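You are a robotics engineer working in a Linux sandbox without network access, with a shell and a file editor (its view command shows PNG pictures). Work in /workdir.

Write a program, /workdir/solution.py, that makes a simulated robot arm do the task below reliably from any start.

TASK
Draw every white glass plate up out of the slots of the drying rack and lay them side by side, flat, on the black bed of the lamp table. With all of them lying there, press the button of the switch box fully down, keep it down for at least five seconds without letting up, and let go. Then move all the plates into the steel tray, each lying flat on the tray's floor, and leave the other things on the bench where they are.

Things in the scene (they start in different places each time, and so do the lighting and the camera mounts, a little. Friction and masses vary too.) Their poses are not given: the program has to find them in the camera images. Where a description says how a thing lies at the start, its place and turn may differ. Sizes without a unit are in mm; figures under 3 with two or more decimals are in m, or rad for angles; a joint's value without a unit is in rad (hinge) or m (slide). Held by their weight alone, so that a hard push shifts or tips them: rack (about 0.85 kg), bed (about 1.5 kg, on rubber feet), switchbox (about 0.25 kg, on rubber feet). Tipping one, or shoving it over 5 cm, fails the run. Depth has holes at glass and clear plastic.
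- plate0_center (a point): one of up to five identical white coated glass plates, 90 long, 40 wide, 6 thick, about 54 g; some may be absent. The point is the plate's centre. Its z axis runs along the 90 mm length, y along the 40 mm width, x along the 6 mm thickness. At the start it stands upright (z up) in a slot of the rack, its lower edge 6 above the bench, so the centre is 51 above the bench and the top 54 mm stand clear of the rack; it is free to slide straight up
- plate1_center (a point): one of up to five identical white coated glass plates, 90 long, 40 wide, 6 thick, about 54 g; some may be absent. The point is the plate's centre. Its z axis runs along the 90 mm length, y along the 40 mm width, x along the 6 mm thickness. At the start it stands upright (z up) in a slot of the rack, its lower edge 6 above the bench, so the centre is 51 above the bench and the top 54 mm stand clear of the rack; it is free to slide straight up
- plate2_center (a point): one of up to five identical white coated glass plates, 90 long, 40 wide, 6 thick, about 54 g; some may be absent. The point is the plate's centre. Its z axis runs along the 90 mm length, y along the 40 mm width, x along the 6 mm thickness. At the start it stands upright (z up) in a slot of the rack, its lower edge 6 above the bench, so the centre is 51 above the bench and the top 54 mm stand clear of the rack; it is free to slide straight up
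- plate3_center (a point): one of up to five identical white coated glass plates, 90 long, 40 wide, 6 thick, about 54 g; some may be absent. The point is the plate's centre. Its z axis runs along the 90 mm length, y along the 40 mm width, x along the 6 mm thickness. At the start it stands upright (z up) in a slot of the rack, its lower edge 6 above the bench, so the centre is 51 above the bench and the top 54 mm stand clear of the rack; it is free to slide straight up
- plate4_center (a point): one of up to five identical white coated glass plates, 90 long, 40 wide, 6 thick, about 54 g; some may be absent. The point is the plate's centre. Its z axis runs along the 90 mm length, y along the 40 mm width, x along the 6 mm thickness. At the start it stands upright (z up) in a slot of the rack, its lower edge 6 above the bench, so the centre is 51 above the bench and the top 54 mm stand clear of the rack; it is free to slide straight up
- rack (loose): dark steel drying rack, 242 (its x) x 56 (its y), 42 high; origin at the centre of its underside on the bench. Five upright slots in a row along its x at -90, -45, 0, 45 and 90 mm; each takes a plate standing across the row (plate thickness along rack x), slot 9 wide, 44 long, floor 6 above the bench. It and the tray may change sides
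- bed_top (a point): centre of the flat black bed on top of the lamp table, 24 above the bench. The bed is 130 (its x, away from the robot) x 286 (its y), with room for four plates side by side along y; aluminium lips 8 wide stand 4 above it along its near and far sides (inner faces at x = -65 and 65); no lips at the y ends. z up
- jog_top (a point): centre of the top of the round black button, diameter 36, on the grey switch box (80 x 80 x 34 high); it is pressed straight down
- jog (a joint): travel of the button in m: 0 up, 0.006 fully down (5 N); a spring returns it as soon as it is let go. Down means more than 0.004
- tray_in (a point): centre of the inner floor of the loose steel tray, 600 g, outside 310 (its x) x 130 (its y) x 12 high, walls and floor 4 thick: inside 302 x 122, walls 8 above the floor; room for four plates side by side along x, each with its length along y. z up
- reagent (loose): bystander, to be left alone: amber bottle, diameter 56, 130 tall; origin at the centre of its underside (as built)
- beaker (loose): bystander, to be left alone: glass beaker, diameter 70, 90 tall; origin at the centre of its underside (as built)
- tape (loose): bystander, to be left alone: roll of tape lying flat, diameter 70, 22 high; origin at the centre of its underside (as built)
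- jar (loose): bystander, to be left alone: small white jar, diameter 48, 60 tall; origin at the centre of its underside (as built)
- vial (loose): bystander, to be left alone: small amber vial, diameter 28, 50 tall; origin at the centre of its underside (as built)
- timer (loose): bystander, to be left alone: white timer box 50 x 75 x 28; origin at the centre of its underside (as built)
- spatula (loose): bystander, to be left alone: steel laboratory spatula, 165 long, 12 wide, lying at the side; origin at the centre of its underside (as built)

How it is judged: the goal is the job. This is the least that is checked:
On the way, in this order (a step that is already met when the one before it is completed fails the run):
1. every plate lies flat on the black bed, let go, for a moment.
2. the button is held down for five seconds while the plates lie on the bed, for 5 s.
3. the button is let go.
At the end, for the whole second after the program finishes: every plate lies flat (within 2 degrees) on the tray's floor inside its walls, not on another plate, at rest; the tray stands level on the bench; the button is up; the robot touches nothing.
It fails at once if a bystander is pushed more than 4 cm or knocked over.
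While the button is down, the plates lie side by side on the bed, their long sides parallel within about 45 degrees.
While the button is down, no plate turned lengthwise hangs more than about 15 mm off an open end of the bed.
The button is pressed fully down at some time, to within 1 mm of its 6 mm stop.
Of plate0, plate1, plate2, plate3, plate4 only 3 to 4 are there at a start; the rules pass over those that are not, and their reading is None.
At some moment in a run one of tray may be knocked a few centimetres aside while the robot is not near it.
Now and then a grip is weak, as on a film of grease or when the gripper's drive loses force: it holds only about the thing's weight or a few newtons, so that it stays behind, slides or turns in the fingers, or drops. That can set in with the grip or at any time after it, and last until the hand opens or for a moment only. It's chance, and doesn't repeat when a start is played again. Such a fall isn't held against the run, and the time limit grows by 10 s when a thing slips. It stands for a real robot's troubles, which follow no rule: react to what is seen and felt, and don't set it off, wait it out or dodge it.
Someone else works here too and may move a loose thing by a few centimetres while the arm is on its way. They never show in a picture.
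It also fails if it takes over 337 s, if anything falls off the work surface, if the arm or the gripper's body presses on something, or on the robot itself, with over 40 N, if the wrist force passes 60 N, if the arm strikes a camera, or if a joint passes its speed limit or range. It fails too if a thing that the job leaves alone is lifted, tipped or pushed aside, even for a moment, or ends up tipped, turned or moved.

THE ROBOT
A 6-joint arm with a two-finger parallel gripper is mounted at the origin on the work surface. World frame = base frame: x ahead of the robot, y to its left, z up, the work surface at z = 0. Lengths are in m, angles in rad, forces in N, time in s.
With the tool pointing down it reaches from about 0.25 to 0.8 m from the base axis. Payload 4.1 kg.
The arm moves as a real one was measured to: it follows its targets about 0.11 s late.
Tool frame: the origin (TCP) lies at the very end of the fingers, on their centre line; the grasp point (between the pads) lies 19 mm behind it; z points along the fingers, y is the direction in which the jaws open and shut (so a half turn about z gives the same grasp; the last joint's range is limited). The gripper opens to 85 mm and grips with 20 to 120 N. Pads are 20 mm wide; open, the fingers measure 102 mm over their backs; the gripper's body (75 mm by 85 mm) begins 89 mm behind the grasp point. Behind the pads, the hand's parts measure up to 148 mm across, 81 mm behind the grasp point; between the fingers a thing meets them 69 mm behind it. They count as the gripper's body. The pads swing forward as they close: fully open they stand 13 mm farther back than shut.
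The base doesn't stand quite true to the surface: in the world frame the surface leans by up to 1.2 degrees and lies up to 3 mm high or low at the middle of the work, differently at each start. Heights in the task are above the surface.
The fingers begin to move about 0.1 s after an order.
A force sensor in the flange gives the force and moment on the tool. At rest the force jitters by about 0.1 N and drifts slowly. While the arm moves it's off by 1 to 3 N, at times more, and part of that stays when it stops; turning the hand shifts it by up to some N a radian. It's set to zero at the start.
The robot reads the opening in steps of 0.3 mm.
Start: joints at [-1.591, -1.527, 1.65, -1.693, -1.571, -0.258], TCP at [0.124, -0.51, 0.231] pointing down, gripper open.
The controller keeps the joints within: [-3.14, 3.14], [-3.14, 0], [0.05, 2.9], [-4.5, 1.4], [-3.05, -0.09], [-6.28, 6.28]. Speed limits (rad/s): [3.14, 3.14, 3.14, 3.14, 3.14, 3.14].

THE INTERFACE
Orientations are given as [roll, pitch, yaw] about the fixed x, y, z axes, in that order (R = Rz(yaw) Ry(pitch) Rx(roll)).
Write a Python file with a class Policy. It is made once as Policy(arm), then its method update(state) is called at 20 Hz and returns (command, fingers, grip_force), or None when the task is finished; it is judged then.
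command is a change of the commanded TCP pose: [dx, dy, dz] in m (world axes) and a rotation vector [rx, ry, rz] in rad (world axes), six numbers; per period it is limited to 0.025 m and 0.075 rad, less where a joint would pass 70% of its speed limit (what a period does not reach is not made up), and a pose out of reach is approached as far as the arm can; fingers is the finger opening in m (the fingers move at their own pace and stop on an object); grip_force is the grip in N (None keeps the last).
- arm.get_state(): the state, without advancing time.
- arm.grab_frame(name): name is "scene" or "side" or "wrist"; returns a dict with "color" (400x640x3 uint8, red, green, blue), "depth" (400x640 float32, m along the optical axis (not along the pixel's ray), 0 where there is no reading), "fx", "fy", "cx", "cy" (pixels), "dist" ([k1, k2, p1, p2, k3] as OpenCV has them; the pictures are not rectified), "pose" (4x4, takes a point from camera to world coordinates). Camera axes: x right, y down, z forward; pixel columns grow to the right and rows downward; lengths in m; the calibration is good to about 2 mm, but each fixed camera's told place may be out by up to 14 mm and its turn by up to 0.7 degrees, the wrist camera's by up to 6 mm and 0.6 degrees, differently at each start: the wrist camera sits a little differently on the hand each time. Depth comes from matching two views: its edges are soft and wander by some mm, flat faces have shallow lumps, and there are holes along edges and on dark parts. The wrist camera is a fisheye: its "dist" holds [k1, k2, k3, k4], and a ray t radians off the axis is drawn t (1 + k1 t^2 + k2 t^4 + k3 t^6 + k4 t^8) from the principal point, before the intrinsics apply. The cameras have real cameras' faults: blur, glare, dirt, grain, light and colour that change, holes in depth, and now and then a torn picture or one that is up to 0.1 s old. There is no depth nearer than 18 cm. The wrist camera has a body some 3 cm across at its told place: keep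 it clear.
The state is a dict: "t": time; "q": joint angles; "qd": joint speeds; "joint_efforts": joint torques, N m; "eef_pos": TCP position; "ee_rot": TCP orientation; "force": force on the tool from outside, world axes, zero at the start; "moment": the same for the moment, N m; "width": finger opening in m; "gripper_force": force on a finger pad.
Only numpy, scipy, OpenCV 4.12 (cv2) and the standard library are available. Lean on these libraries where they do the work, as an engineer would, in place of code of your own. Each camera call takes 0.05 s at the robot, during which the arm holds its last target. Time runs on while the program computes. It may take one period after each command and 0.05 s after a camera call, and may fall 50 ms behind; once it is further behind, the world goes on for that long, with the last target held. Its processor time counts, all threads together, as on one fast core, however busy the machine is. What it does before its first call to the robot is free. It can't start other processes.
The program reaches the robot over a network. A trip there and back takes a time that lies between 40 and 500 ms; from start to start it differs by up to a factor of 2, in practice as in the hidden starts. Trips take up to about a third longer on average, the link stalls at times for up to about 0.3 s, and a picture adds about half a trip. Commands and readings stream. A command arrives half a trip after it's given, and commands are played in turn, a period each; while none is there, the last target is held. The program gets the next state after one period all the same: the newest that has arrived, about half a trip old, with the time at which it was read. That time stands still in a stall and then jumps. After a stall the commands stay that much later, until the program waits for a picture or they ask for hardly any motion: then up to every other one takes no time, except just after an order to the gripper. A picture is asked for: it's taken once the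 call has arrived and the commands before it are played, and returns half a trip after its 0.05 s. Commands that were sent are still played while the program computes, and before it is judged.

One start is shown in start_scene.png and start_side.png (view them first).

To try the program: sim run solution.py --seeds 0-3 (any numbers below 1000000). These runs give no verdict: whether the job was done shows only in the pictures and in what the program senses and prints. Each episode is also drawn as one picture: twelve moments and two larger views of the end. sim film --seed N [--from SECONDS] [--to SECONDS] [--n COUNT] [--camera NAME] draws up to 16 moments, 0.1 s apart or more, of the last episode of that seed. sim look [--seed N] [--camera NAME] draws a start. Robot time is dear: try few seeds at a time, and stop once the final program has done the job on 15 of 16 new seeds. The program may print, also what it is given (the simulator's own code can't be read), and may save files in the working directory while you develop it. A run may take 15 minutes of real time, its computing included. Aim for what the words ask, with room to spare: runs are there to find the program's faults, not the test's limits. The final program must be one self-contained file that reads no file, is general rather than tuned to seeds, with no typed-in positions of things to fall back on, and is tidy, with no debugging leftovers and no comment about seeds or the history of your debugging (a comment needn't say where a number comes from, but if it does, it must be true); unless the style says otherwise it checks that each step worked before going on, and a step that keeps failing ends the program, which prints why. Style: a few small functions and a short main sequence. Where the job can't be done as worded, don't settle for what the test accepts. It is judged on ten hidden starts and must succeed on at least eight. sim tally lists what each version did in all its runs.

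View /workdir/start_scene.png

View /workdir/start_side.png

```bash
cd /workdir; ls -la; sim --help; nproc; python3 -c "import cv2,scipy,sys;print(cv2.__version__,scipy.__version__,sys.version)"; python3 -c "import matplotlib"
```

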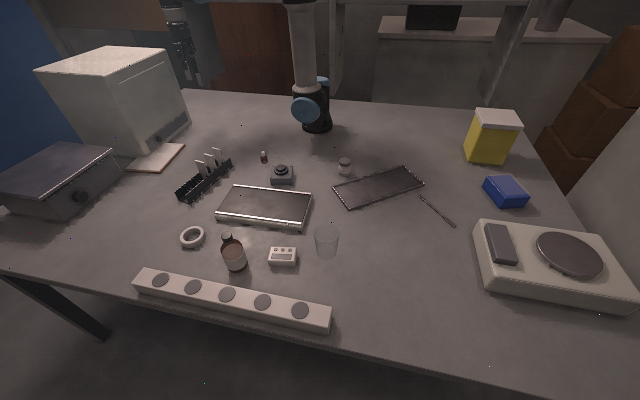

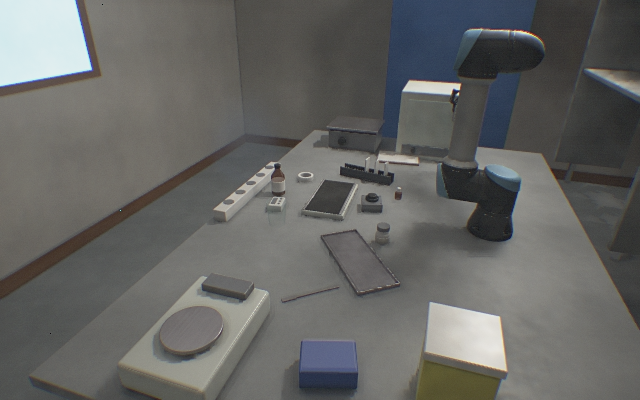

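```text
total 640
drwxr-xr-x  3 agent agent   4096 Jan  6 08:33 .
drwxr-xr-x 23 root  root    4096 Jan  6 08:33 ..
drwxr-xr-x  2 agent agent   4096 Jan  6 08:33 pics
-rw-r--r--  1 agent agent 305923 Jan  1  1970 start_scene.png
-rw-r--r--  1 agent agent 335669 Jan  1  1970 start_side.png
usage: sim [-h] {run,look,film,tally} ...

positional arguments:
  {run,look,film,tally}

options:
  -h, --help            show this help message and exit
4
4.12.0 1.16.1 3.13.15 (main, Aug  5 2026, 12:25:43) [GCC 15.3.0]
Traceback (most recent call last):
  File "<string>", line 1, in <module>
    import matplotlib
ModuleNotFoundError: No module named 'matplotlib'
```

```bash
cd /workdir; sim run --help; sim look --help; sim film --help; sim tally; ls pics; for s in 1 2 3 4; do sim look --seed $s; done; ls pics
```

```text
usage: sim run [-h] [--seeds SEEDS] [--film] program

positional arguments:
  program

options:
  -h, --help     show this help message and exit
  --seeds SEEDS
  --film
usage: sim look [-h] [--seed SEED] [--camera CAMERA]

options:
  -h, --help       show this help message and exit
  --seed SEED
  --camera CAMERA
usage: sim film [-h] [--seed SEED] [--from START] [--to STOP] [--n N]
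                [--camera CAMERA]

options:
  -h, --help       show this help message and exit
  --seed SEED
  --from START
  --to STOP
  --n N
  --camera CAMERA
no runs yet
picture: /workdir/pics/look_1.png
picture: /workdir/pics/look_2.png
picture: /workdir/pics/look_3.png
picture: /workdir/pics/look_4.png
look_1.png
look_2.png
look_3.png
look_4.png
```

View /workdir/pics/look_1.png

View /workdir/pics/look_2.png

View /workdir/pics/look_3.png

View /workdir/pics/look_4.png

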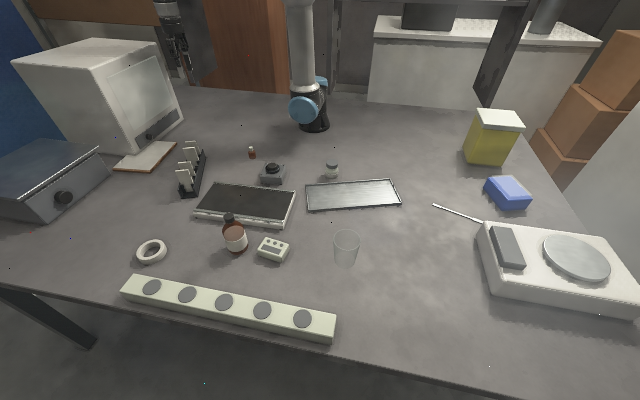

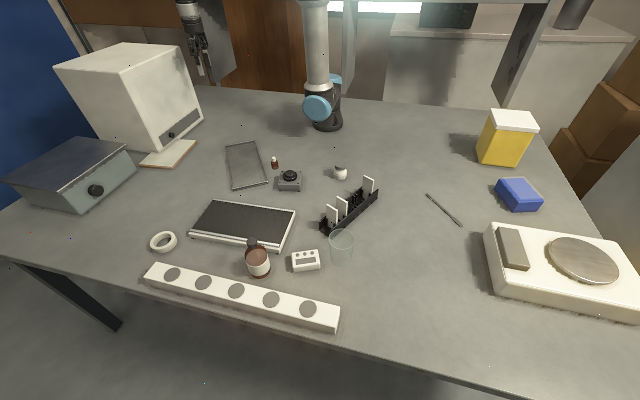

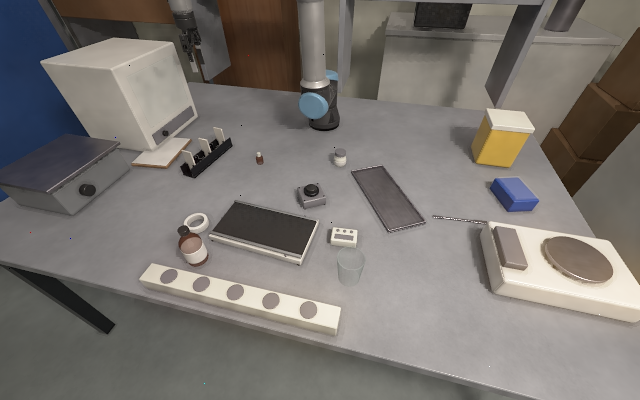

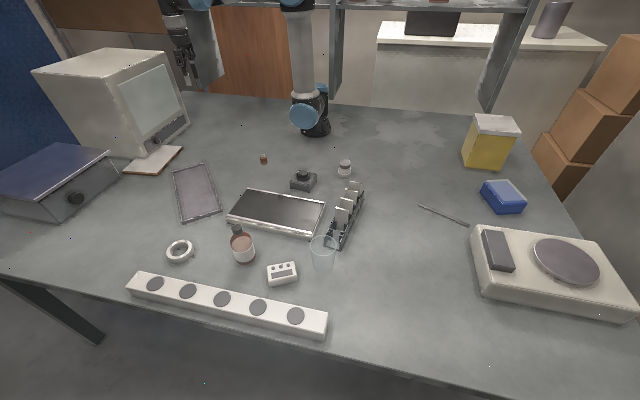

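```bash
mkdir -p /workdir/dev /workdir/data; cd /workdir; cat > dev/ex1.py <<'E'
import numpy as np, pickle, time, os
from scipy.spatial.transform import Rotation as Rot
class Policy:
    def __init__(s, arm):
        s.arm=arm; s.st=arm.get_state(); s.g=s.main(); s.w=0.085
        s.p=np.array(s.st['eef_pos']); s.R=Rot.from_euler('xyz',s.st['ee_rot']); s.log=[]; s.fr=[]
        print(s.st)
    def update(s, st):
        s.st=st; s.log.append((dict(st),s.p.copy()))
        return next(s.g,None)
    def move(s,p,R,v=0.3,w=0.9):
        p0,R0=s.p.copy(),s.R; d=np.array(p)-p0; r=(R*R0.inv()).as_rotvec()
        n=int(max(np.linalg.norm(d)/v,np.linalg.norm(r)/w,0.3)*1.5*20); u=np.linspace(0,1,n+1); u=u*u*(3-2*u)
        for k in np.diff(u):
            s.p=s.p+d*k
            yield np.r_[d*k,r*k],s.w,40
        s.R=R
    def wait(s,n):
        for i in range(n): yield np.zeros(6),s.w,40
    def snap(s,c='wrist'):
        yield from s.wait(12)
        f=s.arm.grab_frame(c); yield from s.wait(1); f['st']=dict(s.st); f['cam']=c; s.fr.append(f)
        R=Rot.from_euler('xyz',s.st['ee_rot']).as_matrix(); T=np.eye(4);T[:3,:3]=R;T[:3,3]=s.st['eef_pos']
        print(c,round(s.st['t'],2),np.round(s.st['q'],2),np.round(s.st['eef_pos']-s.p,4),np.round(s.st['force'],1))
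        if len(s.fr)<4: print(np.round(np.linalg.inv(T)@f['pose'] if c=='wrist' else f['pose'],4),{k:v for k,v in f.items() if k not in('color','depth','pose','st')})
    def main(s):
        yield from s.snap('scene'); yield from s.snap('side'); yield from s.snap()
        R0=s.R; Z=lambda a:Rot.from_euler('z',a)
        yield from s.move([0.3,-0.35,0.3],Z(0.5)*R0); yield from s.snap()
        yield from s.move([0.45,0,0.3],Z(1.33)*R0); yield from s.snap()
        s.w=0.04; yield from s.wait(15); yield from s.snap()
        s.w=0.0; yield from s.wait(15); yield from s.snap(); s.w=0.085
        yield from s.move([0.45,0,0.3],Z(-0.24)*R0); yield from s.snap()
        yield from s.move([0.45,0,0.2],Z(-1.8)*R0); yield from s.snap()
        pickle.dump((s.fr,s.log),open('/workdir/data/ex1_%d.pkl'%len(os.listdir('/workdir/data')),'wb'))
E
sim run dev/ex1.py --seeds 1; ls data pics
```

```text
seed 1: ran (18.72 s)
  peaks (forces smoothed over 0.04 s; joint_speed as a share of its limit): {'wrist_N': 1.05, 'joint_speed': 0.29}
  printed:
    {'t': 0.0, 'q': array([-1.591104, -1.527096,  1.649604, -1.6932  , -1.5708  , -0.258096]), 'qd': array([-3.59261741e-04,  2.70416642e-04, -1.17643979e-03,  4.75972134e-05,
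            4.95307911e-04,  8.46152211e-04]), 'joint_efforts': array([  0.48134363, -24.85558565, -22.93434177,  -2.54744886,
             0.06676674,   0.03161881]), 'eef_pos': array([ 0.12366384, -0.51021296,  0.23115472]), 'ee_rot': array([-3.14156958e+00,  1.01808801e-04, -1.33300800e+00]), 'force': array([0., 0., 0.]), 'moment': array([0.0124202 , 0.00827965, 0.00468007]), 'gripper_force': 0.0, 'width': 0.08532400000000001}
    scene 0.8 [-1.59 -1.53  1.65 -1.69 -1.57 -0.26] [0. 0. 0.] [0.1 0.1 0. ]
    [[-0.2035  0.6552 -0.7275  1.1815]
     [ 0.979   0.1447 -0.1435  0.2599]
     [ 0.0113 -0.7415 -0.6709  0.613 ]
     [ 0.      0.      0.      1.    ]] {'fx': 273.99999999999994, 'fy': 273.99999999999994, 'cx': 319.5, 'cy': 199.5, 'dist': array([-0.0076,  0.0103,  0.    ,  0.    ,  0.    ]), 'cam': 'scene'}
    side 1.65 [-1.59 -1.53  1.65 -1.69 -1.57 -0.26] [0. 0. 0.] [-0.   0.2  0.2]
    [[-9.6140e-01 -1.2370e-01  2.4580e-01  2.3400e-01]
     [-2.7510e-01  4.3290e-01 -8.5840e-01  1.3135e+00]
     [-2.0000e-04 -8.9290e-01 -4.5020e-01  6.8210e-01]
     [ 0.0000e+00  0.0000e+00  0.0000e+00  1.0000e+00]] {'fx': 384.2166666666667, 'fy': 384.0944444444445, 'cx': 321.66666666666663, 'cy': 199.23888888888888, 'dist': array([ 7.630e-03, -4.988e-02, -9.000e-05, -4.700e-04,  3.309e-02]), 'cam': 'side'}
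    wrist 2.5 [-1.59 -1.53  1.65 -1.69 -1.57 -0.26] [0. 0. 0.] [-0.1  0.   0.1]
    [[ 7.000e-04 -9.655e-01 -2.604e-01  7.880e-02]
     [ 1.000e+00  9.000e-04 -8.000e-04 -1.000e-02]
     [ 1.000e-03 -2.604e-01  9.655e-01 -1.890e-01]
     [ 0.000e+00  0.000e+00  0.000e+00  1.000e+00]] {'fx': 298.56, 'fy': 298.7, 'cx': 316.316, 'cy': 200.844, 'dist': array([-0.0221 , -0.00037, -0.00071, -0.00026]), 'cam': 'wrist'}
    wrist 4.55 [-1.16 -1.69  1.63 -1.51 -1.57 -0.32] [0. 0. 0.] [ 1.   2.2 -0.2]
    wrist 7.3 [-0.3  -1.72  1.65 -1.51 -1.57 -0.3 ] [ 0. -0.  0.] [1.5 5.5 0.1]
    wrist 8.89 [-0.3  -1.72  1.65 -1.51 -1.57 -0.3 ] [0. 0. 0.] [1.8 5.2 0.5]
    wrist 10.48 [-0.3  -1.72  1.65 -1.51 -1.57 -0.3 ] [0. 0. 0.] [1.4 5.5 0.7]
    wrist 13.93 [-0.3  -1.72  1.65 -1.51 -1.57  1.27] [0. 0. 0.] [-0.6 -0.1  0.5]
    wrist 17.32 [-0.3  -1.7   1.9  -1.77 -1.57  2.83] [0. 0. 0.] [-7.1  2.2  0.7]
seed 1 drawn, picture: /workdir/pics/film_1_1.png
1 run
data:
ex1_0.pkl

pics:
film_1_1.png
look_1.png
look_2.png
look_3.png
look_4.png
```

```bash
cd /workdir; cat > dev/show.py <<'E'
import pickle,cv2,numpy as np,sys
fr,log=pickle.load(open(sys.argv[1],'rb'))
idx=[int(i) for i in sys.argv[2].split(',')]
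rows=[]
for i in idx:
    f=fr[i]; d=f['depth']; dd=cv2.applyColorMap(np.clip((d-0.15)/(0.6 if f['cam']=='wrist' else 1.8)*255,0,255).astype('u1'),cv2.COLORMAP_TURBO); dd[d==0]=0
    rows.append(np.hstack([f['color'][...,::-1],dd]))
cv2.imwrite('pics/v.png',np.vstack(rows))
E
python3 dev/show.py data/ex1_0.pkl 3,4,6,8
```

View /workdir/pics/v.png

View /workdir/pics/film_1_1.png

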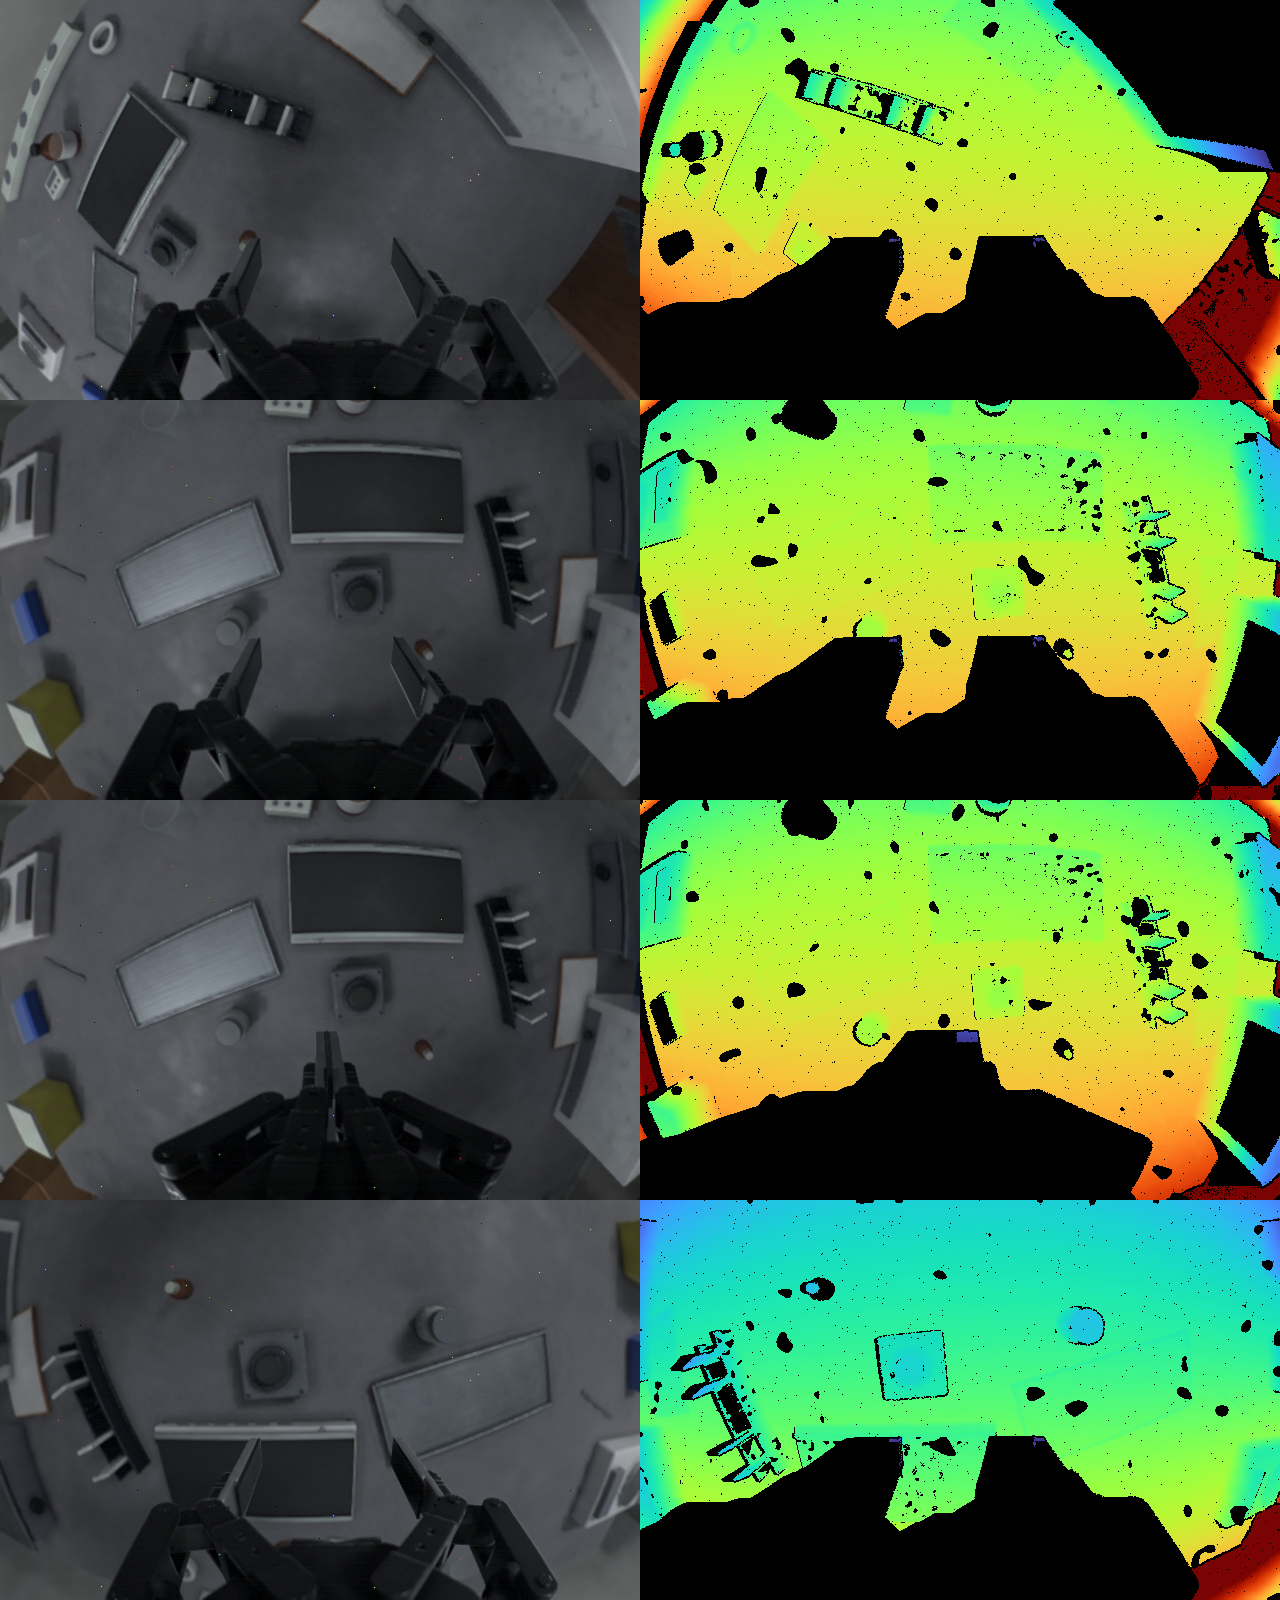

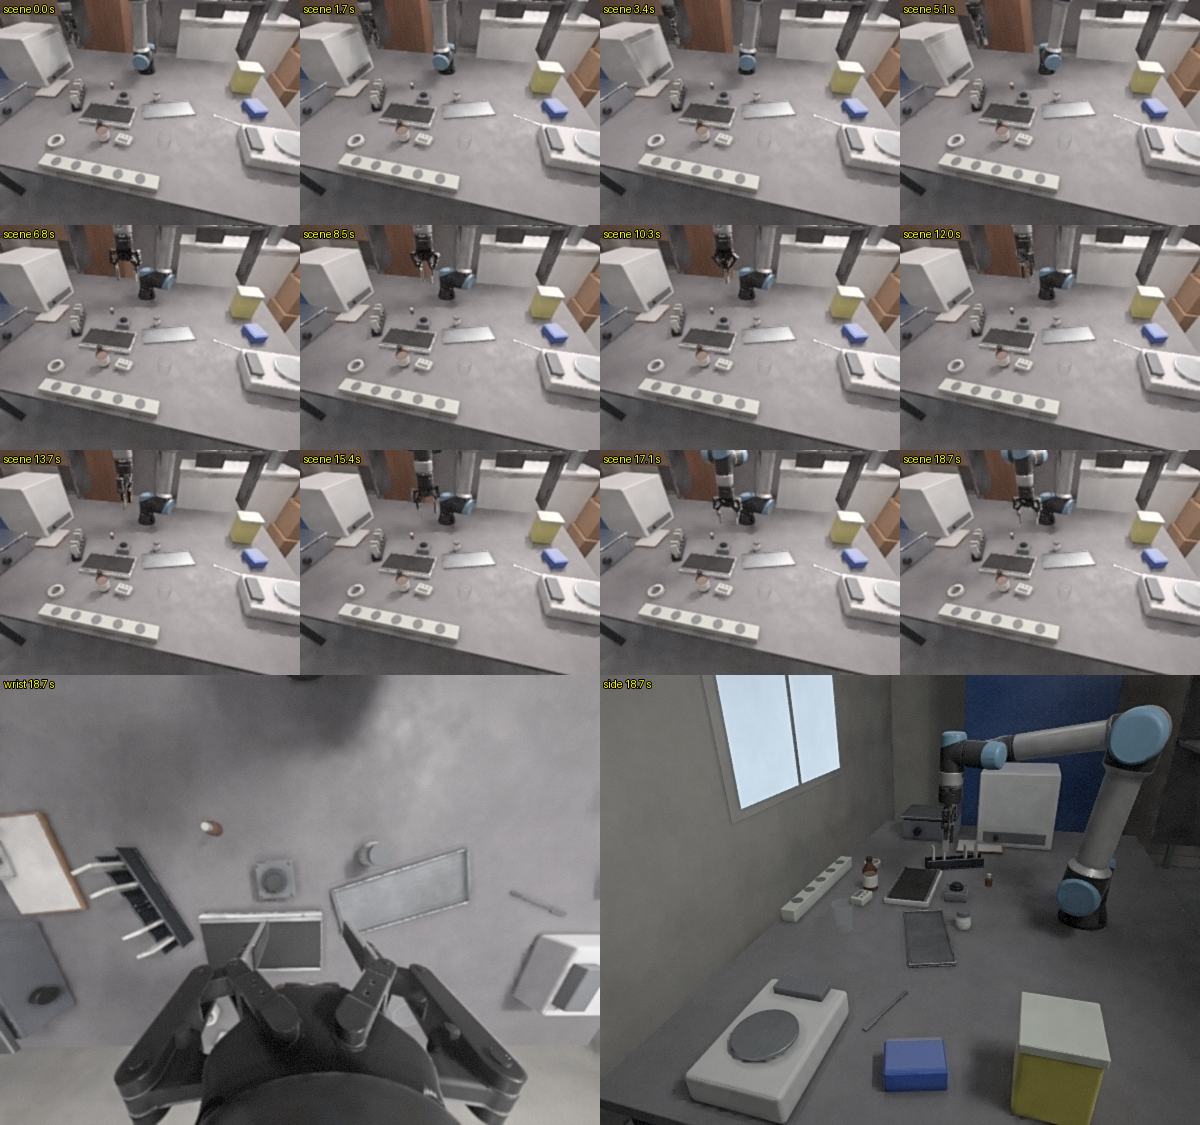

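```bash
cd /workdir; for s in $(seq 5 24); do sim look --seed $s >/dev/null; done; python3 - <<'E'
import cv2,numpy as np
ims=[cv2.putText(cv2.imread(f'pics/look_{s}.png')[110:310,100:500].copy(),str(s),(5,20),0,.7,(0,255,255),2) for s in range(5,25)]
cv2.imwrite('pics/v2.png',np.vstack([np.hstack(ims[i:i+4]) for i in range(0,20,4)]))
E
cat > dev/hm.py <<'E'
import pickle,cv2,numpy as np,sys
fr,log=pickle.load(open(sys.argv[1],'rb'))
def cloud(f):
    K=np.array([[f['fx'],0,f['cx']],[0,f['fy'],f['cy']],[0,0,1]]); u,v=np.meshgrid(np.arange(640.),np.arange(400.)); uv=np.dstack([u,v]).reshape(-1,1,2)
    n=(cv2.fisheye.undistortPoints(uv,K,f['dist']) if f['cam']=='wrist' else cv2.undistortPoints(uv,K,f['dist'])).reshape(400,640,2)
    P=np.dstack([n,np.ones((400,640))])*f['depth'][...,None]
    return P@f['pose'][:3,:3].T+f['pose'][:3,3]
rows=[]
for i in map(int,sys.argv[2].split(',')):
    f=fr[i];P=cloud(f); m=(f['depth']>0)&(abs(P[...,2])<.02)&(P[...,0]>.2)&(P[...,0]<.75)&(abs(P[...,1])<.45)
    A=np.dstack([P[...,0]-.5,P[...,1],np.ones((400,640))])
    for t in(.01,.005,.003,.003):
        c=np.linalg.lstsq(A[m],P[...,2][m],rcond=None)[0]; h=P[...,2]-A@c; m&=abs(h)<t
    print(i,c,h[m].std())
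    o=[]
    for lo,hi in((-.005,.015),(0,.1)):
        dd=cv2.applyColorMap(np.clip((h-lo)/(hi-lo)*255,0,255).astype('u1'),cv2.COLORMAP_TURBO); dd[f['depth']==0]=0;o.append(dd)
    rows.append(np.hstack(o))
cv2.imwrite('pics/v.png',np.vstack(rows))
E
python3 dev/hm.py data/ex1_0.pkl 0,4,7,8
```

View /workdir/pics/v.png

View /workdir/pics/v2.png

```text
0 [-0.01665278  0.00310959 -0.00601905] 0.001384595727546856
4 [-0.02326051 -0.00035491  0.00270098] 0.0012439637535089157
7 [-1.64438230e-02  2.44862959e-05  3.26432513e-03] 0.00122633289334559
8 [-0.01625894 -0.00737646  0.00311321] 0.0010828698487912471
```

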